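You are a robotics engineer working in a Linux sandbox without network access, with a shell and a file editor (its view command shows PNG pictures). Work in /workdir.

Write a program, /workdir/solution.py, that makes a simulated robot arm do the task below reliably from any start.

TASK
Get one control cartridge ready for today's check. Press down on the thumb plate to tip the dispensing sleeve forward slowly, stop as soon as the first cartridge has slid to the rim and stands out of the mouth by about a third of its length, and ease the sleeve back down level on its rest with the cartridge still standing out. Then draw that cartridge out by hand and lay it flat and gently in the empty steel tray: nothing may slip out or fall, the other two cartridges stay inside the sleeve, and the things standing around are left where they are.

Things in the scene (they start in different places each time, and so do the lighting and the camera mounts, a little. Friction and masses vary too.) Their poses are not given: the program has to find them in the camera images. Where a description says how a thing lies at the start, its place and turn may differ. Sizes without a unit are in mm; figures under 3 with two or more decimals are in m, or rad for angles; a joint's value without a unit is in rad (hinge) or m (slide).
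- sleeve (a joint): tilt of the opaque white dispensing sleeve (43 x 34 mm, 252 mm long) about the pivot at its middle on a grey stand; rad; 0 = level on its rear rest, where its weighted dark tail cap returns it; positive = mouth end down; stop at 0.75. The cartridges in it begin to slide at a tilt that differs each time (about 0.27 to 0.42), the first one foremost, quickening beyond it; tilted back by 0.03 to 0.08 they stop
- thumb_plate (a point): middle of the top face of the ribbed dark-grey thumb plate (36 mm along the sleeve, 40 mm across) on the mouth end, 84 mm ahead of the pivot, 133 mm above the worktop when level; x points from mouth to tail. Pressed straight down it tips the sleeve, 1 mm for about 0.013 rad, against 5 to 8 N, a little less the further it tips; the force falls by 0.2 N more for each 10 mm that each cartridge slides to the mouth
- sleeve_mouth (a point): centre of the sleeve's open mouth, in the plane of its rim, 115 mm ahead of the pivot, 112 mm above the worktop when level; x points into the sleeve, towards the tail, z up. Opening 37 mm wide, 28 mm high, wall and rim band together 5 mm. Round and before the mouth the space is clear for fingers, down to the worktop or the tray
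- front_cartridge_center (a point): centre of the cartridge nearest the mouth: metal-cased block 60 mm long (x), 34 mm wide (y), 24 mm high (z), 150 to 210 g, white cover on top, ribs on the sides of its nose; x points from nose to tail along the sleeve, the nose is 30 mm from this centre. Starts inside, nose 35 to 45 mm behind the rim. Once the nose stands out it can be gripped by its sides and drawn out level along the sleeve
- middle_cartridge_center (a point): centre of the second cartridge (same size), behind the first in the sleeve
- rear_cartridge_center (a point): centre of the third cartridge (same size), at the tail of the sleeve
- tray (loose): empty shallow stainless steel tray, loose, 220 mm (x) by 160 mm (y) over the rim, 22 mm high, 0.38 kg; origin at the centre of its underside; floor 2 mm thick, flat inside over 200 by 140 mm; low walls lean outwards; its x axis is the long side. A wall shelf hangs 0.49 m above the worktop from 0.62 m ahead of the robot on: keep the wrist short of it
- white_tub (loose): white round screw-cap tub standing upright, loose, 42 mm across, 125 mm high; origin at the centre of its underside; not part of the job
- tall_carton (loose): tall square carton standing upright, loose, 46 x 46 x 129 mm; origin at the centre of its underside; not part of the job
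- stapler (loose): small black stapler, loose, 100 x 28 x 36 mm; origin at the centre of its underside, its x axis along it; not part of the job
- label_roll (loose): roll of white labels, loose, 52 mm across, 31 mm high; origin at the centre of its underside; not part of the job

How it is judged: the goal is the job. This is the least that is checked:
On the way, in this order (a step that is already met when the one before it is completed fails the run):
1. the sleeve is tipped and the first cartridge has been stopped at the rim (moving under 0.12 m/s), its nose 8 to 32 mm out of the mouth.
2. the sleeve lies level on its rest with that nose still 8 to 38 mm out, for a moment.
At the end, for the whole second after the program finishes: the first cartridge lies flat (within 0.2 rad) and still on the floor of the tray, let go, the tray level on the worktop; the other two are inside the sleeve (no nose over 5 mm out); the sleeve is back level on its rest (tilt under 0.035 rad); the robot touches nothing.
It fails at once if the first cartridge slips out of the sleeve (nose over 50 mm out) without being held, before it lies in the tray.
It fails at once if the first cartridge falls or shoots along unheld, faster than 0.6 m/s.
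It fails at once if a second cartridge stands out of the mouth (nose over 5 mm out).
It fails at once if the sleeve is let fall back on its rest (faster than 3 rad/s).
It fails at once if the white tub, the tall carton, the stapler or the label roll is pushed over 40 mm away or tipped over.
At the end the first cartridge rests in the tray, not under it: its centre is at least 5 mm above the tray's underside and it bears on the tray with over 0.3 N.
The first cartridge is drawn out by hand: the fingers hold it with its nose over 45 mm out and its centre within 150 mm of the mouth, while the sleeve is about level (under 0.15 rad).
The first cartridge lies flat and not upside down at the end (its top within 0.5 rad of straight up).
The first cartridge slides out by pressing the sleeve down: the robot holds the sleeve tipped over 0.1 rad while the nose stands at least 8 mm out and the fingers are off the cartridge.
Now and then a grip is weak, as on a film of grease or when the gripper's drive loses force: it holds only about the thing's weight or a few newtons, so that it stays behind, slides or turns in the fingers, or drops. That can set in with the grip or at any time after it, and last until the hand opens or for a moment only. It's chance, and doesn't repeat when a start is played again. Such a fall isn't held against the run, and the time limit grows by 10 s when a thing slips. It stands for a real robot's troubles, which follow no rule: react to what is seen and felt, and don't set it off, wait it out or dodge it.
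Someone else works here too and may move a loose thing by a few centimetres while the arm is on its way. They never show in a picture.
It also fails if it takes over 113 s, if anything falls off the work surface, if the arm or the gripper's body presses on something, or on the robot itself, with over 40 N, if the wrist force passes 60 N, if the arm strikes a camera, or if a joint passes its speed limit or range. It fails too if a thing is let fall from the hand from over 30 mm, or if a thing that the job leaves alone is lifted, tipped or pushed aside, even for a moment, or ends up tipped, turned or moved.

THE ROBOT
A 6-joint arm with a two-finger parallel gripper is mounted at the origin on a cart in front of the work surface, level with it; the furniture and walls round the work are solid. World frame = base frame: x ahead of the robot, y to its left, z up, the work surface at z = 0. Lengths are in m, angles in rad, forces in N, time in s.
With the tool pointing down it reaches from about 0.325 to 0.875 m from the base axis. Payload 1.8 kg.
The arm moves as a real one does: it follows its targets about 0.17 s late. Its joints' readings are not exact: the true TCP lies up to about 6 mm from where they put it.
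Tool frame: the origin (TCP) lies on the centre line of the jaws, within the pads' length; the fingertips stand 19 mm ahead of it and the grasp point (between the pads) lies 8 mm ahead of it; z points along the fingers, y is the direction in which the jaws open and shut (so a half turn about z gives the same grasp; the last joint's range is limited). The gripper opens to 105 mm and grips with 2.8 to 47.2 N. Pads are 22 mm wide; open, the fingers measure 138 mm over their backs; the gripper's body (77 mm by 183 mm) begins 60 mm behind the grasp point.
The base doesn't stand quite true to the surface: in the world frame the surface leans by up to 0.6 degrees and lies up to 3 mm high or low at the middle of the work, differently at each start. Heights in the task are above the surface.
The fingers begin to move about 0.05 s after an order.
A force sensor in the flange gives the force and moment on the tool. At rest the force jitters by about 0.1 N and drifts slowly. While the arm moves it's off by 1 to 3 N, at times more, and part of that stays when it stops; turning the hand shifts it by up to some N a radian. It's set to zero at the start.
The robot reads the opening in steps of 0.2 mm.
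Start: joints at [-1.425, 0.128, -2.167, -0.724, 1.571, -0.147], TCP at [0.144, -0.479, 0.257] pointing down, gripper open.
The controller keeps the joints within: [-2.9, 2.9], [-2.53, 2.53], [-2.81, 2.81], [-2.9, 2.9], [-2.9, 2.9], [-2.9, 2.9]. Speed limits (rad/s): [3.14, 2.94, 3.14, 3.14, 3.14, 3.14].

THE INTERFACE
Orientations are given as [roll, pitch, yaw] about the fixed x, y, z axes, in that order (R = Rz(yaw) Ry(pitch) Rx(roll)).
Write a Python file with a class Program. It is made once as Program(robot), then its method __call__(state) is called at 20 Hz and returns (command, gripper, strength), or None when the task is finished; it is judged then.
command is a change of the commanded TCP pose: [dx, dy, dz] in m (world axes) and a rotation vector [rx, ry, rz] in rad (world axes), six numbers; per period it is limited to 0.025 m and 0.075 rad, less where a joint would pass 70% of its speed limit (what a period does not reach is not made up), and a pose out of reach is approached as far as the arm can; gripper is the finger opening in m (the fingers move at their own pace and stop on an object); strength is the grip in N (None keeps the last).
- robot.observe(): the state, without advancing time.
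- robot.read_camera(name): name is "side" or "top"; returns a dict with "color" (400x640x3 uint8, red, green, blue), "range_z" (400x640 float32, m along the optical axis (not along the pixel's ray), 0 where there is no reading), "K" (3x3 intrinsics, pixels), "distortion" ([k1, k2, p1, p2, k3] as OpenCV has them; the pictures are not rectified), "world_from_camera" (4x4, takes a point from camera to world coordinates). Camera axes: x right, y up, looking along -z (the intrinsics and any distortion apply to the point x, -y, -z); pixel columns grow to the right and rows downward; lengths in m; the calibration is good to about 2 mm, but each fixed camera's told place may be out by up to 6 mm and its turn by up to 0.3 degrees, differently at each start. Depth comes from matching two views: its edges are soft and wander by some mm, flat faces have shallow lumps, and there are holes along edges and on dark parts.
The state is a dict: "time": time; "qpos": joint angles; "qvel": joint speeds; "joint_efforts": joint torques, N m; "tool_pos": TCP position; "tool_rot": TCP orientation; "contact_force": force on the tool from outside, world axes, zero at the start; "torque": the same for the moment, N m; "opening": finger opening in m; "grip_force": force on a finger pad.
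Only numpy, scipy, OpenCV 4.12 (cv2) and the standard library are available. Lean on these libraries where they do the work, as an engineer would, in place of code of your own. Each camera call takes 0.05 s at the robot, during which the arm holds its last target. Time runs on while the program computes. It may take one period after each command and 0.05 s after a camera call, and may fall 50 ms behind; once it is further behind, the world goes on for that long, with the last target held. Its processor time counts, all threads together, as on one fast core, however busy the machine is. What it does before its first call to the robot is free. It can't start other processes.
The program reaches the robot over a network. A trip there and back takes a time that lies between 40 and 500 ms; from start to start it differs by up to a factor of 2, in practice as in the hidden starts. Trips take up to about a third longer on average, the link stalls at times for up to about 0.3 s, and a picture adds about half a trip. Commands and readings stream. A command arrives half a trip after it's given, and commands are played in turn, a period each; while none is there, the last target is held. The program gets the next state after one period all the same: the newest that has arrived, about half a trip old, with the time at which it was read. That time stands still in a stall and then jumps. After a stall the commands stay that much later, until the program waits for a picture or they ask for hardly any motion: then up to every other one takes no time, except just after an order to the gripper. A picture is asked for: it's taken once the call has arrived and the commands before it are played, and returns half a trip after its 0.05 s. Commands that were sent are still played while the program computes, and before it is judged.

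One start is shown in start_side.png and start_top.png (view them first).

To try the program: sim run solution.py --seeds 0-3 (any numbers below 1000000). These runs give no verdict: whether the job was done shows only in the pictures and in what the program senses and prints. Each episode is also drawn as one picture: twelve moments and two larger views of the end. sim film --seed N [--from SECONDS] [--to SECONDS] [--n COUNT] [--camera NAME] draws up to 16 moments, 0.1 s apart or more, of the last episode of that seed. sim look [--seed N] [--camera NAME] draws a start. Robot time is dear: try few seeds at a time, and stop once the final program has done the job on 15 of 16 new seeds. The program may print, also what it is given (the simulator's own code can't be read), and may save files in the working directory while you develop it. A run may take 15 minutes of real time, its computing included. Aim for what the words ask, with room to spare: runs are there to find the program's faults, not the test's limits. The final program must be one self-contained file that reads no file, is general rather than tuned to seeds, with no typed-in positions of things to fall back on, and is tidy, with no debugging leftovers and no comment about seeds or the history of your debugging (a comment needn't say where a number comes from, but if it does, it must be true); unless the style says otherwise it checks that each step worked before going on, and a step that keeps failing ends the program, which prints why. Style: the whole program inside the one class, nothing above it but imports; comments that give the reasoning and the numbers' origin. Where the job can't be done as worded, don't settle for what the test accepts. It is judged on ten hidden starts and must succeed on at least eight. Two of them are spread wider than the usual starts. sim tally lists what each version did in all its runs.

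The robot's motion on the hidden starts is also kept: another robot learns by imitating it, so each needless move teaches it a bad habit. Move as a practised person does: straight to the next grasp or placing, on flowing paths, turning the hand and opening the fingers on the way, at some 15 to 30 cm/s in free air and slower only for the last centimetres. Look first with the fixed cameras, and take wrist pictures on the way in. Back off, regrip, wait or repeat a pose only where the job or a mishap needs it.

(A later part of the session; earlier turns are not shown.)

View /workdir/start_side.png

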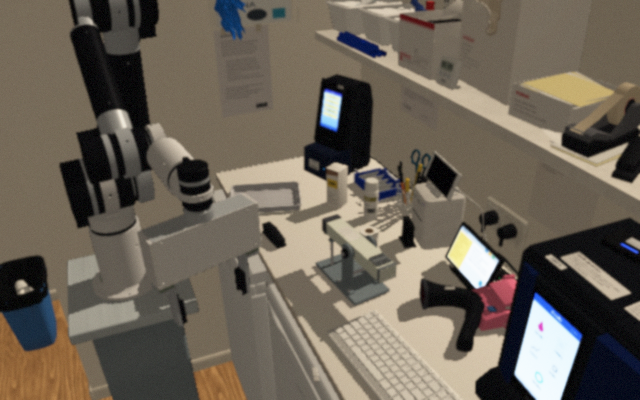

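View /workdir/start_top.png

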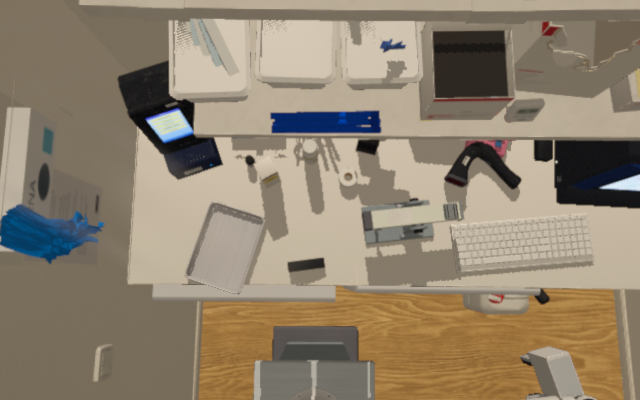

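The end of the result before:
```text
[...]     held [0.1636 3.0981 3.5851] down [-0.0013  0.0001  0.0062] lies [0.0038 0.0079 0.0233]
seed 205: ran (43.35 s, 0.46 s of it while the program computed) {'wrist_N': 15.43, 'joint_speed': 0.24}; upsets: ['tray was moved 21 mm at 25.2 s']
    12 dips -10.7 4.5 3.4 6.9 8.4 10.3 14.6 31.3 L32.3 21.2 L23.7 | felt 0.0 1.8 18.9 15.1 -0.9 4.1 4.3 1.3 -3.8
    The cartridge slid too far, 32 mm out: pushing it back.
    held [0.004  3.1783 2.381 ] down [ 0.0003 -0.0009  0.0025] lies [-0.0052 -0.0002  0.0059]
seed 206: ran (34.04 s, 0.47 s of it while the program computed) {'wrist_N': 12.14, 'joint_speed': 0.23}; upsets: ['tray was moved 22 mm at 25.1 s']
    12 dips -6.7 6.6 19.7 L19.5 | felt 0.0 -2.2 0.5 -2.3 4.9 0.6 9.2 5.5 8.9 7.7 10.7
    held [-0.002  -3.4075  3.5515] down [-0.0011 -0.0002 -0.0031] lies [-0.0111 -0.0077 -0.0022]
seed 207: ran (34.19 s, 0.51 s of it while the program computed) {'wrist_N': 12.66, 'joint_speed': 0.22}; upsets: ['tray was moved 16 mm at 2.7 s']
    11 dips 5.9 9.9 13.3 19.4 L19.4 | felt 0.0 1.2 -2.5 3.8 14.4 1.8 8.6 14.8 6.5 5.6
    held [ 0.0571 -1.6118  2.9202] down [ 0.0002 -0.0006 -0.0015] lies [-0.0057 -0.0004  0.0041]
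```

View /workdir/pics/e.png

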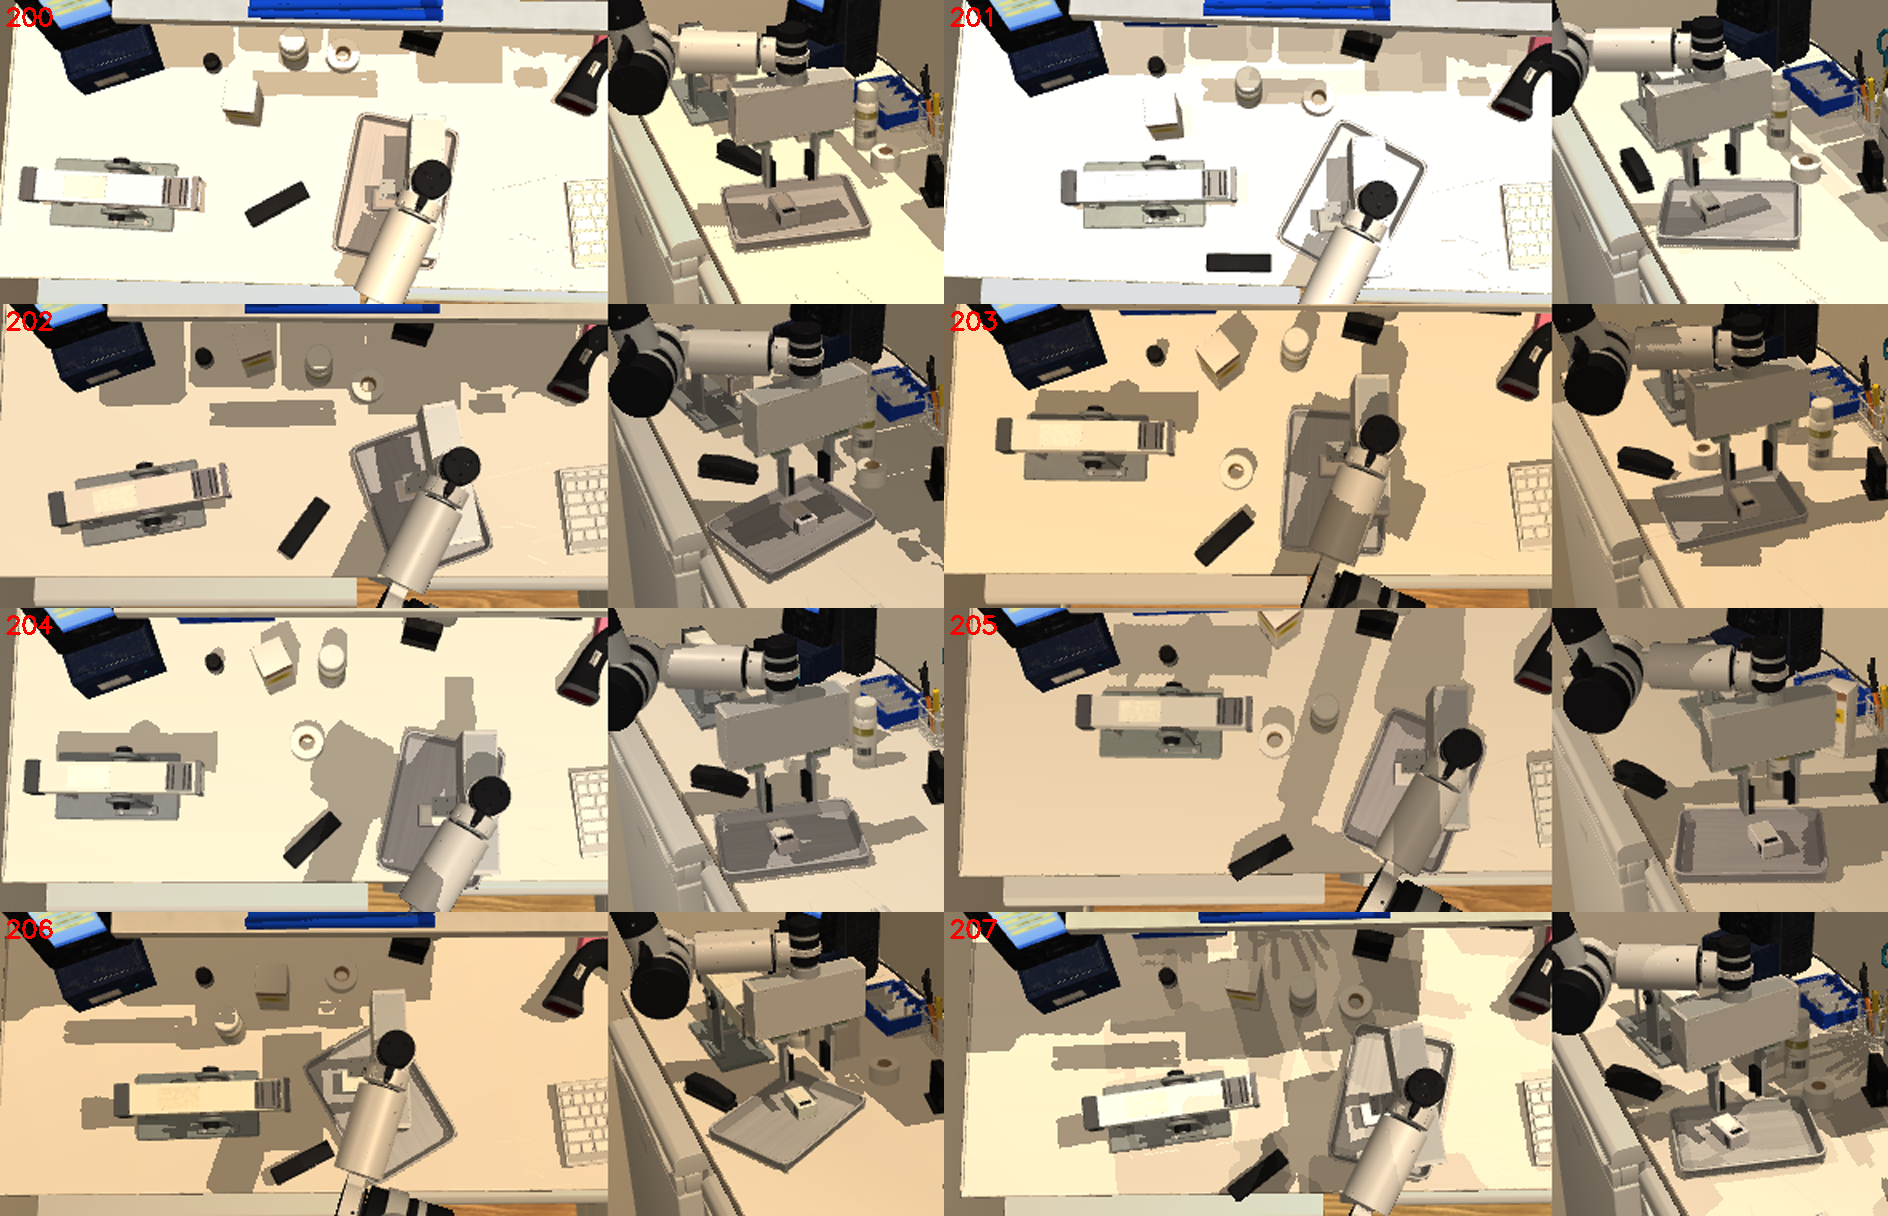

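```bash
cd /workdir && python3 -m py_compile solution.py; wc solution.py; grep -n "note" solution.py; awk 'length>120' solution.py | wc -l; sed -n 1,430p solution.py
```

```bash
cd /workdir && sed -n '431,$p' solution.py
```

```text
  799  5596 45375 solution.py
262:        """Both pictures; notes how far each camera sees the hand from where the joints put it."""
0
import itertools
from types import SimpleNamespace

import cv2
import numpy as np
from scipy import ndimage
from scipy.interpolate import BSpline
from scipy.optimize import least_squares
from scipy.signal.windows import tukey
from scipy.spatial import cKDTree
from scipy.spatial.transform import Rotation


class Program:
    """Tips the sleeve until the first cartridge stands out, draws it and lays it in the tray.

    The job is a generator that yields one command a period. Things are measured by fitting
    boxes to the depth pictures. The hand is measured in the same way, which takes out the
    errors of the camera mounts and of the joint readings together.

    A cartridge that starts to slide is out in about a second, and link and arm need 0.4 s to
    react, so a steady press cannot be stopped in time. The sleeve is therefore tipped in dips
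    that end by themselves, each moving the cartridges by a few mm.
    """

    class Failed(Exception):
        """A step that cannot be brought off; the message says why."""

    class Slipped(Exception):
        """The fingers do not hold the cartridge."""

    DT = 0.05
    UP = np.array([0.0, 0.0, 1.0])

    # Boxes as x, y and z ranges, written in mm. The sleeve's frame is at its pivot, with x
    # towards the mouth. Sizes that the task does not give were measured in the pictures.
    MOUTH = 1e-3 * np.array([
        [[60, 115], [-21.5, 21.5], [14, 17]], [[60, 115], [-21.5, 21.5], [-17, -14]],    # walls
        [[60, 115], [18.5, 21.5], [-17, 17]], [[60, 115], [-21.5, -18.5], [-17, 17]],
        [[108, 115], [-23.5, 23.5], [14, 19]], [[108, 115], [-23.5, 23.5], [-19, -14]],  # band
        [[108, 115], [18.5, 23.5], [-19, 19]], [[108, 115], [-23.5, -18.5], [-19, 19]],
        [[66, 102], [-20, 20], [17, 21]]])                                               # plate
    SLEEVE = np.concatenate([MOUTH, 1e-3 * np.array([
        [[-115, 60], [-21.5, 21.5], [-17, 17]],                                          # tube
        [[-137, -115], [-23.5, 23.5], [-19, 19]],                                        # cap
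        [[-18, 18], [-36, 36], [-18, 16]], [[-11, 11], [-44, 44], [-11, 13]]])])         # hubs
    CARTRIDGE = 1e-3 * np.array([[[-30, 30], [-17, 17], [-12, 12]]])
    # The hand's frame is the tool's turned over about x, so that z runs up to the wrist.
    BODY = 1e-3 * np.array([[[-22, 22], [-91, 91], [71, 157]]])
    STUB_AND_WRIST = 1e-3 * np.array([[[-55, 22], [-20, 20], [52, 80]],
                                      [[-32, 32], [-32, 32], [157, 245]]])
    TURN_OVER = Rotation.from_euler("x", np.pi)

    RIM = 0.115         # ahead of the pivot
    PLATE_TOP = 0.021   # above the pivot: 133 mm less 112 mm
    TIP = 0.019         # fingertips beyond the TCP
    GRASP = 0.008       # middle of the pads beyond the TCP
    PAD = 0.011         # half a pad's width
    PRESS_AT = 0.094    # TCP ahead of the pivot, so that the fingertips' rear edge,
    LEVER = 0.085       # which bears on the tilted plate, is about at the plate's middle
    FIRM = 40.0         # N; the cartridge is held by its nose, so its weight tries to turn it

    def __init__(self, robot):
        self.robot = robot
        self.rays = {}
        self.cover_up = True
        self.job = self.run()

    def __call__(self, state):
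        self.state = state
        try:
            return next(self.job, None)
        except self.Failed as reason:
            print(f"Stopped at {state['time']:.1f} s: {reason}.")
            return None

    def run(self):
        self.pos = np.array(self.state["tool_pos"])
        self.rot = self.hand_rot()
        self.turn = np.array([self.state["tool_rot"][2], 0.0])
        self.opening, self.strength = 0.0, self.FIRM / 2
        self.survey()
        yield from self.touch_plate()
        nose = yield from self.dispense()
        take = self.draw(nose)
        for _ in range(5):      # One that has fallen upside down needs two quarter turns.
            try:
                yield from take
                yield from self.carry()
                if (yield from self.lay_down()):
                    return
            except self.Slipped:
                print(f"The cartridge slipped at {self.state['time']:.1f} s.")
            take = yield from self.search()
            if take is None:
                return
        raise self.Failed("the cartridge could not be laid in the tray in five tries")

    # ------------------------------------------------------------------ moving

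    @staticmethod
    def turned(yaw, lean=0.0):
        """A frame with x heading along yaw and dipping by lean."""
        return Rotation.from_euler("yz", [lean, yaw])

    def hand_rot(self):
        return Rotation.from_euler("xyz", self.state["tool_rot"]) * self.TURN_OVER

    def push(self):
        """The upward force on the hand."""
        return self.state["contact_force"][2]

    def step(self, pos, rot=None):
        rot = self.rot if rot is None else rot
        command = np.r_[pos - self.pos, (rot * self.rot.inv()).as_rotvec()]
        self.pos, self.rot = np.array(pos), rot
        return command, self.opening, self.strength

    def hold(self, seconds):
        for _ in range(round(seconds / self.DT)):
            yield self.step(self.pos)

    def move(self, *points, turn=None, speed=0.26, laden=False):
        """One flowing move to the last point, rounding the others; turn is (yaw, lean)."""
        corners = np.array([self.pos, *points])
        degree = min(2, len(points))
        knots = np.r_[[0] * degree, np.linspace(0, 1, len(corners) - degree + 1), [1] * degree]
        path = BSpline(knots, corners, degree)(np.linspace(0, 1, 200))
        run = np.r_[0, np.cumsum(np.linalg.norm(np.diff(path, axis=0), axis=1))]
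        start = self.turn
        change = np.zeros(2) if turn is None else turn - start
        askew = (self.rot * self.turned(*start).inv()).as_rotvec()
        # Up to half a second each to speed up and slow down. 1.1 rad/s is inside the limit of
        # 0.075 rad a period, and the root keeps short moves under 1 m/s^2.
        cruise = max(run[-1] / speed, np.linalg.norm(change) / 1.1)
        seconds = max(cruise + min(cruise, 0.5), 2.6 * np.sqrt(run[-1]), 2 * self.DT)
        pace = tukey(round(seconds / self.DT) + 2, min(1, 1 / seconds))[1:-1]
        for share in np.cumsum(pace) / pace.sum():
            pos = np.array([np.interp(share * run[-1], run, axis) for axis in path.T])
            stride, self.turn = pos - self.pos, start + share * change
            yield self.step(pos, Rotation.from_rotvec((1 - share) * askew) * self.turned(*self.turn))
            if laden and not self.holding():
                for rest in (0.8, 0.6, 0.4, 0.2):
                    yield self.step(self.pos + rest * stride * [1, 1, stride[2] > 0])
                raise self.Slipped

    @staticmethod
    def wrist_yaw(yaw, pos):
        """The yaw as the last joint reaches it at pos, and that joint's angle.

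        The joint readings put the TCP 72 mm to the left of the plane that the first joint aims.
        """
        swing = np.arctan2(pos[1], pos[0]) - np.arcsin(0.072 / np.hypot(pos[0], pos[1]))
        joint = (swing - yaw + np.pi) % (2 * np.pi) - np.pi
        return swing - joint, joint

    # ------------------------------------------------------------------ seeing

    def look(self, name):
        """A picture, with the world point of each pixel."""
        shot = self.robot.read_camera(name)
        self.state = self.robot.observe()
        pose = np.array(shot["world_from_camera"])
        view = SimpleNamespace(name=name, depth=shot["range_z"], K=np.array(shot["K"]),
                               grey=cv2.cvtColor(shot["color"], cv2.COLOR_RGB2GRAY),
                               lens=np.array(shot["distortion"]),
                               eye=pose[:3, 3], axes=pose[:3, :3] * [1, -1, -1])
        if name not in self.rays:
            rows, cols = view.depth.shape
            pixels = np.dstack(np.meshgrid(np.arange(cols), np.arange(rows))).astype(np.float32)
            flat = cv2.undistortPoints(pixels.reshape(-1, 1, 2), view.K, view.lens)
            rays = np.dstack([flat.reshape(rows, cols, 2), np.ones((rows, cols))])
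            self.rays[name] = (rays @ view.axes.T).astype(np.float32)
        view.rays = self.rays[name]
        view.points = view.rays * view.depth[..., None] + view.eye.astype(np.float32)
        return view

    @staticmethod
    def pixels(view, points):
        """Rows and columns at which world points appear."""
        local = (points - view.eye) @ view.axes
        flat = cv2.projectPoints(local, np.zeros(3), np.zeros(3), view.K, view.lens)[0][:, 0]
        return tuple(flat[:, ::-1].round().astype(int).clip(0, np.subtract(view.depth.shape, 1)).T)

    @staticmethod
    def lattice(box, counts=(2, 2, 2)):
        """Points spread evenly through a box; by default its corners."""
        axes = (np.linspace(*span, count) for span, count in zip(box, counts))
        return np.array(list(itertools.product(*axes)))

    @staticmethod
    def render(parts, eye, rays):
        """Depth of the nearest box along each ray (slab method). A part is (boxes, rot, pos)."""
        depth = np.full(rays.shape[0] * rays.shape[1], np.inf, np.float32)
        for boxes, rot, pos in parts:
            inverse = rot.as_matrix().T.astype(np.float32)
            slope = 1 / (inverse @ rays.reshape(-1, 3).T + np.float32(1e-12))
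            for box in (boxes - (inverse @ (eye - pos))[:, None]).astype(np.float32):
                low, high = box[:, :1] * slope, box[:, 1:] * slope
                enter, leave = np.minimum(low, high).max(0), np.maximum(low, high).min(0)
                depth = np.where((enter < leave) & (enter < depth), enter, depth)
        return depth.reshape(rays.shape[:2])

    def comparer(self, view, boxes, rot, pos):
        """A function giving the misfit, pixel by pixel, of a model that lies about these boxes."""
        low, high = boxes[..., 0].min(0), boxes[..., 1].max(0)
        rows, cols = self.pixels(view, rot.apply(self.lattice(zip(low - 0.02, high + 0.02))) + pos)
        window = np.s_[rows.min():rows.max() + 1, cols.min():cols.max() + 1]
        depth = view.depth[window]
        local = (view.points[window] - pos) @ rot.as_matrix()
        # 14 mm allows for the errors of camera mount and arm together.
        own = ((local > low - 0.014) & (local < high + 0.014)).all(-1)
        if own.sum() < 30:
            raise self.Failed(f"the {view.name} camera has lost sight of the sleeve or the hand")

        def nearest(known):
            return depth[tuple(ndimage.distance_transform_edt(
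                ~known, return_distances=False, return_indices=True))]

        # Soft edges mix a thing with what lies behind, so the model is drawn on that backdrop.
        # Whatever adjoins or hides the thing is left out.
        backdrop = nearest((depth > 0) & ~ndimage.binary_dilation(own, iterations=3))
        behind = nearest(own) + 0.03
        other = (depth > 0) & ~own & (backdrop < behind)
        used = (depth > 0) & ~ndimage.binary_dilation(other, iterations=2)
        backdrop = cv2.resize(np.maximum(backdrop, behind), None, fx=2, fy=2)
        rays = cv2.resize(view.rays[window], None, fx=2, fy=2)
        # Readings scatter by about 4 mm; edges blur and wander by about 0.7 pixel.
        steep = np.hypot(*np.gradient(cv2.GaussianBlur(nearest(depth > 0), (0, 0), 0.7)))
        scatter = np.hypot(0.004, 0.7 * cv2.dilate(steep, np.ones((3, 3))))

        def misfit(*parts):
            drawn = np.minimum(self.render(parts, view.eye, rays), backdrop)
            drawn = cv2.resize(drawn, depth.shape[::-1], interpolation=cv2.INTER_AREA)
            return ((cv2.GaussianBlur(drawn, (0, 0), 0.7) - depth) / scatter)[used].astype(float)

        return misfit

    @staticmethod
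    def cost(misfit):
        """Cauchy cost, so that stray pixels count for little."""
        return np.log1p((misfit / 2) ** 2).sum()

    def fit(self, misfit, starts):
        """Robust least squares from the best of the starts. Unknowns are scaled like mm."""
        start = min(np.array(starts, float), key=lambda x: self.cost(misfit(x)))

        def slopes(change):     # Steps of a whole mm, since the drawing changes by half pixels.
            return np.stack([(misfit(start + change + unit) - misfit(start + change - unit)) / 2
                             for unit in np.eye(len(start))], 1)

        return start + least_squares(lambda change: misfit(start + change), 0 * start, slopes,
                                     loss="soft_l1", x_scale=3.0, ftol=1e-3, max_nfev=12).x

    def shift(self, view, boxes, rot, pos):
        """How far from pos this camera sees a thing."""
        misfit = self.comparer(view, boxes, rot, pos)
        starts = [view.axes @ [a, b, 0] for a, b in itertools.product((-7, 0, 7), repeat=2)]
        return self.fit(lambda x: misfit((boxes, rot, pos + x / 1e3)), starts) / 1e3

    def see_hand(self):
        """Both pictures; notes how far each camera sees the hand from where the joints put it."""
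        views = [self.look("top"), self.look("side")]
        self.offset = {view.name: self.shift(view, self.BODY, self.hand_rot(), self.state["tool_pos"])
                       for view in views}
        return views

    def height(self, points):
        """Above the worktop as the top camera sees it."""
        return points[..., 2] - points[..., :2] @ self.table[:2] - self.table[2]

    @staticmethod
    def in_reach(points):
        radius = np.hypot(points[..., 0], points[..., 1])
        return (points[..., 0] > 0.25) & (radius > 0.3) & (radius < 0.875)

    def survey(self):
        """Worktop, sleeve, tray and obstacles, while the arm is still out of the way."""
        top, side = self.look("top"), self.look("side")
        self.first_top = top
        flat = top.points[self.in_reach(top.points) & (abs(top.points[..., 2]) < 0.025)][::10]
        self.table = least_squares(lambda p: flat[:, :2] @ p[:2] + p[2] - flat[:, 2], np.zeros(3),
                                   loss="cauchy", f_scale=0.004).x
        pivot, yaw = self.find_sleeve(top)
        misfit = self.comparer(top, self.SLEEVE, self.turned(yaw), pivot)
        x = self.fit(lambda x: misfit((self.SLEEVE, self.turned(yaw + x[3] / 100),
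                                       pivot + x[:3] / 1e3)), [np.zeros(4)])
        self.pivot, self.yaw = pivot + x[:3] / 1e3, yaw + x[3] / 100
        self.frame = self.turned(self.yaw)
        self.pivot_seen = {"top": self.pivot,
                           "side": self.pivot + self.shift(side, self.SLEEVE, self.frame, self.pivot)}
        self.tray = self.find_tray(top)
        heights = self.height(top.points)
        # The opening drops the stray readings that hang in the air along edges.
        standing = (heights > 0.04) & (heights < 0.3) & (top.points[..., 0] > 0.27)
        self.obstacles = top.points[ndimage.binary_opening(standing, np.ones((3, 3)))]

    def find_sleeve(self, top):
        """Pivot and heading of the one bar, 252 mm long, whose top is 130 mm above the worktop."""
        level = self.in_reach(top.points) & (abs(self.height(top.points) - 0.13) < 0.018)
        labels, _ = ndimage.label(ndimage.binary_opening(level))
        for label in np.flatnonzero(np.bincount(labels.ravel())[1:] > 1000) + 1:
            points = top.points[labels == label].astype(float)
            middle = points.mean(0)
            axis = np.r_[np.linalg.eigh(np.cov(points[:, :2].T))[1][:, 1], 0]
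            along, across = (points - middle) @ axis, (points - middle) @ np.cross(self.UP, axis)
            low, high = np.percentile(along, [0.5, 99.5])
            if abs(high - low - 0.25) > 0.025 or across.std() > 0.022:
                continue
            # 37 mm from the tail the sleeve is white; as far from the mouth lies the dark plate.
            grey = top.grey[labels == label]
            ends = [grey[abs(along - at) < 0.009].mean() for at in (low + 0.037, high - 0.037)]
            beside = [grey[abs(along - at) < 0.005].mean() for at in (low + 0.057, high - 0.057)]
            sign = 1 if ends[1] / beside[1] < ends[0] / beside[0] else -1
            # The 22 mm cap puts the pivot 11 mm ahead of the bar's middle.
            pivot = middle + axis * ((low + high) / 2 + sign * 0.011) - 0.017 * self.UP
            return pivot, np.arctan2(sign * axis[1], sign * axis[0])
        raise self.Failed("the sleeve is not to be seen")

    def find_tray(self, top, last=None):
        """Centre and heading of the tray: a raised rim round a flat floor in the height map."""
        cell, corner = 0.004, np.array([0.2, -0.9])
        heights = self.height(top.points)
        low = self.in_reach(top.points) & (heights > -0.015) & (heights < 0.03)
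        index = tuple(((top.points[low][:, :2] - corner) / cell).round().astype(int).T)
        total, count = np.zeros((2, 180, 450), np.float32)
        np.add.at(total, index, heights[low].astype(np.float32))
        np.add.at(count, index, np.float32(1))
        # From -1 on the worktop to +1 on the blurred rim; hidden cells count for nothing.
        raised = np.where(count > 0, (total / count.clip(1) / 0.007 - 1).clip(-1, 1), 0)
        yaws, near = np.radians(np.arange(-90, 90, 4)), None
        if last is not None:    # Someone may have moved it by a few cm: look up to 9 cm away.
            yaws = last[1] + np.radians(np.arange(-28, 29, 4))
            middle = ((last[0][:2] - corner) / cell).astype(int)[::-1].tolist()
            near = cv2.circle(np.zeros(raised.shape, np.uint8), middle, 22, 1, -1)
        x, y = np.mgrid[-38:39, -38:39] * cell
        matches = []
        for yaw in yaws:
            c, s = np.cos(yaw), np.sin(yaw)
            out = np.maximum(abs(c * x + s * y) - 0.107, abs(c * y - s * x) - 0.077)
            rim, floor = abs(out) < 0.003, (out < -0.01) & (out > -0.03)
            scores = cv2.filter2D(raised, -1, (rim / rim.sum() - floor / floor.sum()) / 2)
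            _, score, _, at = cv2.minMaxLoc(scores, near)
            matches.append((score, at[::-1], yaw))
        score, at, yaw = max(matches)
        if score < 0.2:         # In plain view it scores about 0.67, under the arm about 0.38.
            raise self.Failed("the tray is not to be seen")
        centre = np.r_[corner + cell * np.array(at), 0]
        return centre - self.height(centre) * self.UP, yaw

    def see_nose(self, side, tilt):
        """How far the nose stands out, or None while the side camera shows an empty mouth."""
        rot, pivot = self.turned(self.yaw, tilt), self.pivot_seen["side"]
        misfit = self.comparer(side, 1e-3 * np.array([[[112, 155], [-20, 20], [-15, 15]]]), rot, pivot)

        def with_nose(x):       # The mouth may shift by a few mm, as depth edges wander.
            origin = pivot + rot.apply(x[1:]) / 1e3
            centre = origin + rot.apply([self.RIM + x[0] / 1e3 - 0.03, 0, -0.002])
            return np.r_[misfit((self.MOUTH, rot, origin), (self.CARTRIDGE, rot, centre), self.fingers()),
                         np.repeat(x[1:] / [2, 4, 4], 12)]

        x = self.fit(with_nose, [[nose, 0, 0, 0] for nose in range(-20, 55, 5)])
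        evidence = self.cost(with_nose(np.r_[-60, x[1:]])) - self.cost(with_nose(x))
        # An empty mouth scores up to about 13, a nose at the rim 50 or more.
        return x[0] / 1e3 if evidence > 25 else None

    def fingers(self):
        """The fingers as a part in the side camera's picture; each is about 14 mm thick."""
        gap = self.state["opening"] / 2
        boxes = np.array([[[-0.01, 0.01], across, [-self.TIP, 0.05]]
                          for across in ([gap, gap + 0.014], [-gap - 0.014, -gap])])
        return boxes, self.hand_rot(), self.state["tool_pos"] + self.offset["side"]

    def newcomers(self, view, first):
        """Pixels of low things that were not there at first, too broad to be the tray's rim."""
        heights = self.height(view.points)
        nearer = cv2.medianBlur(first.depth, 5) - cv2.medianBlur(view.depth, 3) > 0.013
        low = cv2.medianBlur((self.in_reach(view.points) & (heights < 0.09)).astype(np.uint8), 3)
        return cv2.morphologyEx(low * nearer, cv2.MORPH_OPEN,
                                cv2.getStructuringElement(cv2.MORPH_ELLIPSE, (7, 7))) > 0

    # ------------------------------------------------------------------ tipping

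    def on_plate(self, tilt):
        """TCP position with the fingertips' rear edge on one spot of the tilted plate."""
        spot = self.turned(0, tilt).apply([self.LEVER, 0, self.PLATE_TOP])
        return self.pivot + self.frame.apply(spot + [self.PRESS_AT - self.LEVER, 0, self.TIP])

    def tilt(self):
        """The sleeve's tilt as it follows from the height of the fingertips on the plate."""
        height = self.state["tool_pos"][2] - self.TIP - self.pivot[2]
        return (np.arctan2(self.PLATE_TOP, self.LEVER)
                - np.arcsin(height / np.hypot(self.PLATE_TOP, self.LEVER)))

    def touch_plate(self):
        """Brings the shut fingers down on the thumb plate, which fixes the sleeve's height."""
        hover = self.on_plate(0) + 0.02 * self.UP
        above = hover + 0.05 * self.UP
        # The straight line may pass nearer to the base than the arm can reach: bow it outwards.
        middle = (self.pos + above) / 2
        middle[:2] *= max(1, 0.42 / np.hypot(*middle[:2]))
        yield from self.move(middle, above, hover, turn=(self.yaw, 0))
        yield from self.hold(0.1)
        _, self.before_press = self.see_hand()
        top, side = (self.pivot_seen[name] - self.offset[name] for name in ("top", "side"))
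        if np.linalg.norm(top - side) > 0.02:
            raise self.Failed("the cameras disagree on where the sleeve is")
        self.pivot = (top + side) / 2
        free = self.push()
        yield from self.move(self.on_plate(0) + 0.003 * self.UP)
        # The plate answers with 5 N or more. Higher up, a reading of 3 N comes from the motion.
        while self.push() - free < 3 or self.tilt() < -0.07:
            if self.tilt() > 0.14:
                raise self.Failed("the fingers did not meet the thumb plate")
            yield self.step(self.pos - 0.012 * self.DT * self.UP)
        # By this reading the fingers have gone about 0.5 mm beyond the first touch.
        self.pivot[2] = self.state["tool_pos"][2] + 0.0005 - self.TIP - self.PLATE_TOP

    def press(self, tilt, elbow):
        """The command for this tilt, from the anchor pose, that leaves the elbow at its angle.

        Asked for tiny turns, the elbow sticks and then jumps by some mm at the fingers. So the
        hand leans just enough (about 0.01 rad) for the fourth joint to swing round the
        shoulder. Fitted to the joint readings, that joint lies 204 mm inside and 197 mm above
        the TCP, the shoulder is 277 mm high, and the elbow stretches the arm by 0.32 m/rad.
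        """
        pos, rot, joints = self.anchor
        z = self.on_plate(tilt)[2]
        outward = np.array([np.cos(joints[0]), np.sin(joints[0]), 0])
        out, up = pos @ outward - 0.204, (pos[2] + z) / 2 + 0.197 - 0.277
```

```text
        lean = (pos[2] - z) * up / (0.197 * out + 0.204 * up) * np.cross(self.UP, outward)
        self.ordered = tilt
        return self.step(np.r_[pos[:2], z] + 0.32 * (elbow - joints[2]) * outward,
                         Rotation.from_rotvec(lean) * rot)

    def dip(self, depth):
        """Presses to this tilt for a moment, then lets back by 0.21 rad to brake the cartridges.

        It has to be brief: under a light load the arm makes up for its friction and, given
        the time, sinks some mm deeper all at once.
        """
        start, elbow = self.ordered, self.state["qpos"][2]
        for share in (0.15, 0.5, 0.85, 1, 1, 1):
            yield self.press(start + share * (depth - start), elbow)
        for back in (0.07, 0.12, 0.16, 0.19, 0.21):
            yield self.press(depth - back, elbow)
        yield from self.hold(0.3)

    def weigh(self):
        """The force on the plate, averaged against its jitter."""
        readings = [self.push()]
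        for _ in range(4):
            yield self.step(self.pos)
            readings.append(self.push())
        return np.mean(readings)

    def dispense(self):
        """Leaves the sleeve level with the nose out by about a third; returns by how much."""
        # To move the cartridges a dip has to be ordered some 0.08 rad beyond the tilt at which they
        # slide, which is 0.27 at the least.
        depth = 0.35
        for _ in range(3):
            depth = yield from self.slide_out(depth)
            nose = yield from self.ease_level()
            if nose < 0.03:
                return nose
            # A stall of the link at the bottom of a dip does this. Half out, it would droop.
            print(f"The cartridge slid too far, {nose * 1e3:.0f} mm out: pushing it back.")
            yield from self.push_back(nose)
            depth -= 0.02
        raise self.Failed("the cartridge keeps sliding too far")

    def slide_out(self, depth):
        """Dips deeper until the cartridges move, then meters them out; returns the last depth."""
        yield from self.move(self.on_plate(0.14), speed=0.03)
        yield from self.hold(0.4)
        self.anchor = np.array(self.state["tool_pos"]), self.hand_rot(), np.array(self.state["qpos"])
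        self.ordered = self.tilt()
        nose, loads, lightest = None, [], self.push()
        while depth < 0.65 and len(loads) < 40:
            # Even brief dips were measured to sink 0.021 rad deeper for each N under 5.2 N.
            yield from self.dip(depth - 0.021 * np.clip(5.2 - lightest, 0, 2.7))
            before, nose = nose, self.see_nose(self.look("side"), self.tilt())
            if nose is not None and nose > 0.015:   # Another dip would take it past 20 mm.
                return depth
            loads.append((yield from self.weigh()))
            lightest = min(loads)
            # In dips all three slide together: about 65 N less on the plate for each metre.
            felt = (loads[-2] - loads[-1]) / 65 if len(loads) > 1 else 0
            moved = felt if None in (before, nose) else nose - before
            # The load wanders by about 0.15 N from dip to dip, and more over the whole press.
            if (nose is None and np.median(loads[-5:][:3]) - loads[-1] < 0.4
                    and np.median(loads[:3]) - loads[-1] < 0.8):
                depth += 0.022
            else:               # They are moving; 0.01 rad adds some 6 mm to a dip's travel.
                wanted = 0.009 if nose is None else 0.006
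                depth += np.clip(1.2 * (wanted - moved), -0.03, 1.2 * wanted)
        yield from self.move(self.on_plate(0) + 0.006 * self.UP, speed=0.025)
        raise self.Failed("the cartridge does not slide to the rim")

    def ease_level(self):
        """Lets the sleeve down on its rest at 0.3 rad/s; returns how far the nose stands out."""
        yield from self.move(self.on_plate(0) + 0.007 * self.UP, speed=0.025)
        side = self.look("side")
        nose = self.see_nose(side, 0)
        new = side.points[self.newcomers(side, self.before_press)] - self.pivot_seen["side"]
        below_mouth = (abs(new @ self.frame.as_matrix() - [0.2, 0, -0.08]) < [0.1, 0.05, 0.035]).all(1)
        if below_mouth.sum() > 120:     # A cartridge covers some 200 pixels or more.
            raise self.Failed("a cartridge has fallen out of the sleeve")
        if nose is None or nose < 0.008:
            raise self.Failed("no cartridge stands out of the level sleeve")
        return nose

    def push_back(self, nose):
        """Pushes the nose in to 5 mm with the shut fingers and goes back to the plate."""
        def at(out, up):
            return self.pivot + self.frame.apply([self.RIM + self.PAD + out, 0, self.TIP + up])

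        clear = nose + 0.012
        yield from self.move(at(clear, 0.03), at(clear, 0.01), at(clear, -0.014), speed=0.12)
        yield from self.move(at(0.005, -0.014), speed=0.04)
        yield from self.move(at(0.015, 0.01), at(0.005, 0.04), self.on_plate(0) + 0.007 * self.UP, speed=0.12)

    # ------------------------------------------------------------------ drawing and laying down

    def holding(self):
        return self.state["opening"] > 0.02     # The cartridge is 24 mm at its thinnest.

    def grip(self, centre, half, pitch=0.0):
        """Shuts the fingers; tells whether they hold firmly and at the cartridge's width.

        Notes how it lies in the hand: its centre, its half sizes as it is to be laid down,
        and the pitch about the jaws' axis that it still needs for that.
        """
        yield from self.hold(0.1)       # The arm lags more than the fingers do.
        self.opening, self.strength = 0.0, self.FIRM
        for _ in range(24):
            yield self.step(self.pos)
            if self.state["grip_force"] > self.FIRM / 2:
                break
        self.held = SimpleNamespace(centre=self.rot.inv().apply(centre - self.state["tool_pos"]),
                                    half=half, pitch=pitch)
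        return (self.state["grip_force"] > self.FIRM / 2
                and abs(self.state["opening"] - 2 * half[1]) < 0.006)

    def draw(self, nose):
        """Takes the nose by its sides and draws the cartridge out level."""
        centre = self.pivot + self.frame.apply([self.RIM + nose - 0.03, 0, -0.002])
        # The pads stay 4 mm off the rim, their tips 4 mm above the cartridge's underside.
        grasp = self.pivot + self.frame.apply([self.RIM + 0.004 + self.PAD, 0, self.TIP - 0.01])
        self.opening = 0.066
        over = grasp + 0.042 * self.UP
        if np.linalg.norm(over - self.pos) > 0.05:      # Coming back after a slip.
            yield from self.move(np.r_[over[:2], self.pos[2]], over, turn=(self.yaw, 0))
        # At this speed the fingers are open wider than the rim before they sink past it.
        yield from self.move(over, grasp, speed=0.09)
        for _ in range(3):
            if (yield from self.grip(centre, self.CARTRIDGE[0, :, 1])):
                break
            on_rim = self.state["opening"] > 0.04
            self.opening = 0.066
            yield from self.hold(0.35)
            yield from self.move(self.pos + self.frame.apply([0.003 * on_rim, 0, 0]))
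        else:
            raise self.Failed("the fingers get no firm hold of the cartridge's nose")
        yield self.step(self.state["tool_pos"])     # Give way to where the sleeve holds it.
        # Until the tail is 20 mm clear, using 1 mm of the 4 mm headroom to spare it the rubbing.
        yield from self.move(self.pos + self.frame.apply([0.08 - nose, 0, 0.001]), speed=0.12, laden=True)

    def plan_place(self, aside):
        """Where and how turned to let go: well inside the tray, the hand clear of all round.

        aside is what it costs, for each metre, to go sideways from where the hand is now.
        """
        held, (middle, heading) = self.held, self.tray
        # The hand leans to level the cartridge; beyond 0.9 rad its body would near the rim.
        lean = np.clip(held.pitch, -0.4, 0.9)
        leaning = self.turned(0, lean)
        pads = self.turned(0, held.pitch).apply(-self.GRASP * self.UP - held.centre)
        tips = self.PAD * (np.cos(lean) + abs(np.sin(lean)))
        pads[2] = max(pads[2] + held.half[2], tips + 0.001) + 0.002
        tcp = pads + leaning.apply(self.GRASP * self.UP)
        hand = tcp + leaning.apply(np.vstack([self.lattice(self.BODY[0], (2, 7, 2)),
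                                              *map(self.lattice, self.STUB_AND_WRIST)]))
        # On the floor stand the cartridge and the opened fingers, 27 mm further out each side.
        backs = held.half[1] + 0.027
        footprint = np.vstack([self.lattice(zip(-held.half, held.half), (2, 2, 1)),
                               pads + self.lattice([(-tips, tips), (-backs, backs), (0, 0)], (2, 2, 1))])
        # The camera sees only the tops of things: fill them in downwards.
        near = self.obstacles[np.linalg.norm(self.obstacles - middle, axis=1) < 0.45][::4]
        tree = cKDTree(np.vstack([near * [1, 1, share] for share in (1, 0.75, 0.5)]))
        spots = self.lattice([(-0.06, 0.06), (-0.036, 0.036), (0, 0)], (7, 7, 1))
        centres = middle + self.turned(heading).apply(spots)
        plans = []
        for change in np.radians(np.arange(-180, 180, 15)):
            yaw, joint = self.wrist_yaw(self.turn[0] + change, middle)
            # Leaning towards the base would put the wrist's long link on the worktop.
            if abs(joint) > 2.7 or abs(lean * np.cos(joint)) > 0.3:
                continue
            rot = self.turned(yaw)
            inside = spots[:, None] + self.turned(yaw - heading).apply(footprint)
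            margin = ([0.1, 0.07] - abs(inside[..., :2])).min((1, 2))
            gap = tree.query(centres[:, None] + rot.apply(hand), distance_upper_bound=0.06)[0].min(1)
            targets = centres + rot.apply(tcp) - self.offset["top"]
            radius = np.hypot(*targets[:, :2].T)
            score = (margin.clip(max=0.025) + 0.1 * margin + gap.clip(max=0.06)
                     - 0.03 * abs(yaw - self.turn[0])
                     - aside * np.linalg.norm((targets - self.pos)[:, :2], axis=1))
            score[(margin < 0.006) | (gap < 0.02) | (radius < 0.34)] = -np.inf
            best = score.argmax()
            plans.append(SimpleNamespace(score=score[best], pos=targets[best], turn=(yaw, lean),
                                         floor=centres[best] + 0.002 * self.UP - self.offset["top"]))
        plan = max(plans, key=lambda plan: plan.score)
        if plan.score == -np.inf:
            raise self.Failed("there is no room for the hand over the tray")
        return plan

    def carry(self):
        """To above the tray, high enough all the way for a cartridge that has swung down."""
        plan = self.plan_place(aside=0.01)
        hang = 0.078            # 64 mm of hanging cartridge below the TCP, and some air
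        hover = np.r_[plan.pos[:2], plan.floor[2] + 0.028 + hang]
        track = cKDTree(np.linspace(self.pos[:2], hover[:2], 60))
        away = track.query(self.obstacles[:, :2] - self.offset["top"][:2], distance_upper_bound=0.11)[0]
        # The hand's body sweeps 0.1 m round, but only from 52 mm above the TCP.
        cruise = max(self.obstacles[away < 0.05, 2].max(initial=0) + hang,
                     self.obstacles[away < 0.11, 2].max(initial=0) - 0.035, hover[2])
        cruise = min(cruise, 0.22)      # The wrist, 0.245 m higher, stays below the 0.49 m shelf.
        corners = []
        if cruise > self.pos[2]:
            corners = [np.r_[self.pos[:2], max(cruise - 0.06, self.pos[2])],
                       np.r_[self.pos[:2], cruise], np.r_[hover[:2], cruise]]
        yield from self.move(*corners, hover, turn=(plan.turn[0], 0), laden=True)

    def see_held(self, side):
        """Finds out whether the cartridge has turned or slid between the pads."""
        held, fingers = self.held, self.fingers()
        _, rot, pos = fingers
        box = np.stack([-held.half, held.half], 1)[None]
        around = np.array([[[-0.055, 0.03], box[0, 1] + [-0.014, 0.014], [-0.06, 0.05]]])
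        misfit = self.comparer(side, around, rot, pos)
        arm = self.turned(0, held.pitch).apply(held.centre + self.GRASP * self.UP)

        def pose(x):            # The pitch counts in 0.02 rad, which is 1 mm at the tail.
            turned = self.turned(0, -x[0] / 50)
            return turned, turned.apply(arm + [x[1] / 1e3, 0, x[2] / 1e3]) - self.GRASP * self.UP

        def in_hand(x):
            turned, centre = pose(x)
            return np.r_[misfit(fingers, (box, rot * turned, pos + rot.apply(centre))),
                         np.repeat(x[1:] / 4, 12)]

        x = self.fit(in_hand, [[pitch, 0, 0] for pitch in range(-20, 95, 5)])
        if abs(x[0] / 50 - held.pitch) > 0.2 or abs(x[1:]).max() > 7:   # more than the fit errs
            held.pitch, held.centre = x[0] / 50, pose(x)[1]

    def lay_down(self):
        """Looks again at tray and cartridge, sets it down by feel, tells whether it lies well."""
        yield from self.hold(0.1)
        top, side = self.see_hand()
        if not self.holding():
            raise self.Slipped
        self.tray = self.find_tray(top, self.tray)
        self.see_held(side)
        plan, held, free = self.plan_place(aside=0.15), self.held, self.push()
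        # The TCP's height when the cartridge's lowest corner meets the floor.
        corners = self.turned(0, -held.pitch).apply(self.lattice(zip(-held.half, held.half)))
        meets = plan.floor[2] - self.turned(*plan.turn).apply(corners + held.centre)[:, 2].min()
        first = np.r_[plan.pos[:2], max(meets, plan.pos[2]) + 0.004]
        yield from self.move(np.r_[first[:2], (first[2] + self.pos[2]) / 2], first,
                             turn=plan.turn, speed=0.14, laden=True)
        if meets > plan.pos[2] + 0.003:
            # What the lean has not levelled, the floor does, as it turns in a light grip.
            self.strength = self.FIRM / 5
            yield from self.move(plan.pos + 0.003 * self.UP, speed=0.025)
        # At 6 mm/s the 0.4 s of delay press on by little over 2 mm.
        while ((self.push() - free < 3 or self.state["tool_pos"][2] > self.pos[2] + 0.012)
               and self.push() - free < 15 and self.pos[2] > plan.pos[2] - 0.012):
            yield self.step(self.pos - 0.006 * self.DT * self.UP)
        floor = plan.floor + self.state["tool_pos"] - plan.pos
        self.opening = 2 * held.half[1] + 0.02
        yield self.step(self.pos + 0.002 * self.UP)
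        yield from self.hold(0.25)
        yield from self.move(self.pos + 0.08 * self.UP)
        yield from self.hold(0.1)
        # Its top face must show where it was laid; the bare floor is some 50 mm further off.
        side = self.look("side")
        face = self.lattice([(-0.6, 0.6), (-0.6, 0.6), (2, 2)], (5, 5, 1)) * held.half
        face = self.turned(plan.turn[0]).apply(face) + floor + self.offset["side"]
        error = side.depth[self.pixels(side, face)] - (face - side.eye) @ side.axes[:, 2]
        return self.cover_up and held.pitch == 0 and np.mean(abs(error) < 0.025) > 0.6

    # ------------------------------------------------------------------ after a mishap

    def search(self):
        """Clears the view; returns the way to take the cartridge again, or None if it lies well."""
        self.opening = 0.066
        yield from self.hold(0.2)
        # Aside by 0.5 rad, if there is room then away from the side camera, and above all things.
        swing = np.arctan2(self.pos[1], self.pos[0])
        swing += 0.5 if swing < 0.25 else -0.6
        park = np.array([0.38 * np.cos(swing), 0.38 * np.sin(swing), 0.22])
        yield from self.move(np.r_[self.pos[:2], max(self.pos[2], 0.15)], np.r_[self.pos[:2], park[2]],
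                             park, turn=(self.turn[0] + swing - np.arctan2(self.pos[1], self.pos[0]), 0))
        top, side = self.look("top"), self.look("side")
        self.tray = self.find_tray(top, self.tray)
        found = self.find_cartridge(top)
        if found is None:
            nose = self.see_nose(side, 0)
            if nose is None or nose < 0.008:
                raise self.Failed("the cartridge is nowhere to be seen")
            return self.draw(nose)
        centre, yaw, half = found
        flat = half[2] == half.min()
        self.cover_up = flat and self.cover_score([top], centre, self.turned(yaw), half, 2) > 0
        corners = centre + self.turned(yaw).apply(self.lattice(self.CARTRIDGE[0]))
        inside = self.turned(self.tray[1]).inv().apply(corners - self.tray[0])
        if self.cover_up and (abs(inside) < [0.1, 0.07, 0.031]).all():
            return None
        # A grasp is (yaw, half, pitch). Those that only move it, by its sides or by its ends:
        grasps = [(yaw + back, half, 0.0) for back in (0, np.pi)]
        across = [yaw + np.pi / 2, yaw - np.pi / 2]
        grasps += [(facing, half[[1, 0, 2]], 0.0) for facing in across]
        if not flat:            # On its side or end: the hand faces away from the cover.
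            across = [min(across, key=lambda facing: self.cover_score(
                [top, side], centre, self.turned(facing), half[[1, 0, 2]], 0))]
        if not self.cover_up:   # It gets a quarter turn forward as it is laid down.
            grasps += [(facing, half[[2, 0, 1]], np.pi / 2) for facing in across]
        return self.pick_up(centre - self.offset["top"], half[2], grasps)

    def find_cartridge(self, top):
        """Centre, heading and half sizes (long, short, upright) of a loose cartridge, or None."""
        labels, count = ndimage.label(self.newcomers(top, self.first_top))
        heights, matches = self.height(top.points), []
        for label in range(1, count + 1):
            blob = (labels == label) & (top.depth > 0)
            level = np.percentile(heights[blob], 65)
            ground = np.median(self.height(self.first_top.points[blob]))
            face = top.points[blob & (abs(heights - level) < 0.009)]
            if len(face) < 30:
                continue
            middle, sides, angle = cv2.minAreaRect(1e3 * face[:, :2])
            middle = np.r_[np.array(middle) / 1e3, face[:, 2].mean()]
            yaw = np.radians(angle + 90 * (sides[1] > sides[0]))
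            # The soft edges take about 2 mm off each side's length.
            size = np.array([max(sides) / 1e3 + 0.002, min(sides) / 1e3 + 0.002, level - ground])
            # One end may run on unseen under the sleeve's mouth.
            ends = self.turned(yaw).apply([[1, 0, 0], [-1, 0, 0]])
            hidden = heights[self.pixels(top, middle + ends * (size[0] / 2 + 0.012))] > 0.1
            for order in ([0, 1, 2], [0, 2, 1], [1, 2, 0]):
                half = self.CARTRIDGE[0, order, 1]
                unseen = max(2 * half[0] - size[0], 0) * hidden.any()
                centre = middle + unseen / 2 * ends[hidden].sum(0) - half[2] * self.UP
                matches.append((np.linalg.norm(size + [unseen, 0, 0] - 2 * half), (centre, yaw, half)))
        # The nearest look-alike, the label roll, is 21 mm off these sizes.
        error, match = min(matches, key=lambda match: match[0], default=(np.inf, None))
        return match if error < 0.016 else None

    def cover_score(self, views, centre, rot, half, axis):
        """Over 0 if the face on this axis shows the cover's black window, under 0 if it is plain."""
        spans = [(size, size) if at == axis else (0.005 - size, size - 0.005)
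                 for at, size in enumerate(half)]
        face = centre + rot.apply(self.lattice(spans, np.where(np.arange(3) == axis, 1, 20)))
        score = 0
        for view in views:
            facing = rot.as_matrix()[:, axis] @ (view.eye - centre) / np.linalg.norm(view.eye - centre)
            at = self.pixels(view, face - self.offset["top"] + self.offset[view.name])
            # Closing wipes out the small window but not a shadow. A face seen edge on tells nothing.
            closed = cv2.morphologyEx(view.grey, cv2.MORPH_CLOSE, np.ones((7, 7)))
            darkest = np.percentile(view.grey[at] / closed[at].clip(1), 2)
            # The window gives 0.3 to 0.5; ribs and plain metal give 0.62 or more.
            score += max(facing - 0.15, 0) * (0.58 - darkest)
        return score

    def pick_up(self, centre, half_height, grasps):
        """Takes a loose cartridge from above, by the best of the grasps for which there is room."""
        near = self.obstacles[np.linalg.norm(self.obstacles - centre, axis=1) < 0.3] - self.offset["top"]
        choices = []
        for (facing, half, pitch), along in itertools.product(grasps, (0, -0.3, 0.3, -0.6, 0.6)):
            yaw, joint = self.wrist_yaw(facing, centre)
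            # The fingertips reach 18 mm down its sides; the jaws open 13 mm wider each side.
            grasp = centre + self.turned(yaw).apply([along * half[0], 0, half_height - 0.018 + self.TIP])
            backs = half[1] + 0.03
            fingers = np.array([[-self.PAD, self.PAD], [-backs, backs], [-self.TIP, 0]])
            local = self.turned(yaw).inv().apply(near - grasp)
            hits = sum(((local > box[:, 0] - 0.006) & (local < box[:, 1] + [0.006, 0.006, 1])).all(1).sum()
                       for box in (self.BODY[0], self.STUB_AND_WRIST[0], fingers))
            if hits < 5 and abs(joint) < 2.85:
                # Best is one that rights it, then one near its middle, then the least turning.
                choices.append(((-pitch, abs(along), abs(yaw - self.turn[0])), (grasp, yaw, half, pitch)))
        if not choices:
            raise self.Failed("the cartridge lies where the hand has no room to take it")
        grasp, yaw, half, pitch = min(choices, key=lambda choice: choice[0])[1]
        self.opening = 2 * half[1] + 0.026
        yield from self.move(np.r_[grasp[:2], self.pos[2]], np.r_[grasp[:2], 0.14],
                             grasp + 0.012 * self.UP, turn=(yaw, 0))
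        yield from self.move(grasp, speed=0.04)
        if not (yield from self.grip(centre, half, pitch)):
            raise self.Slipped
```

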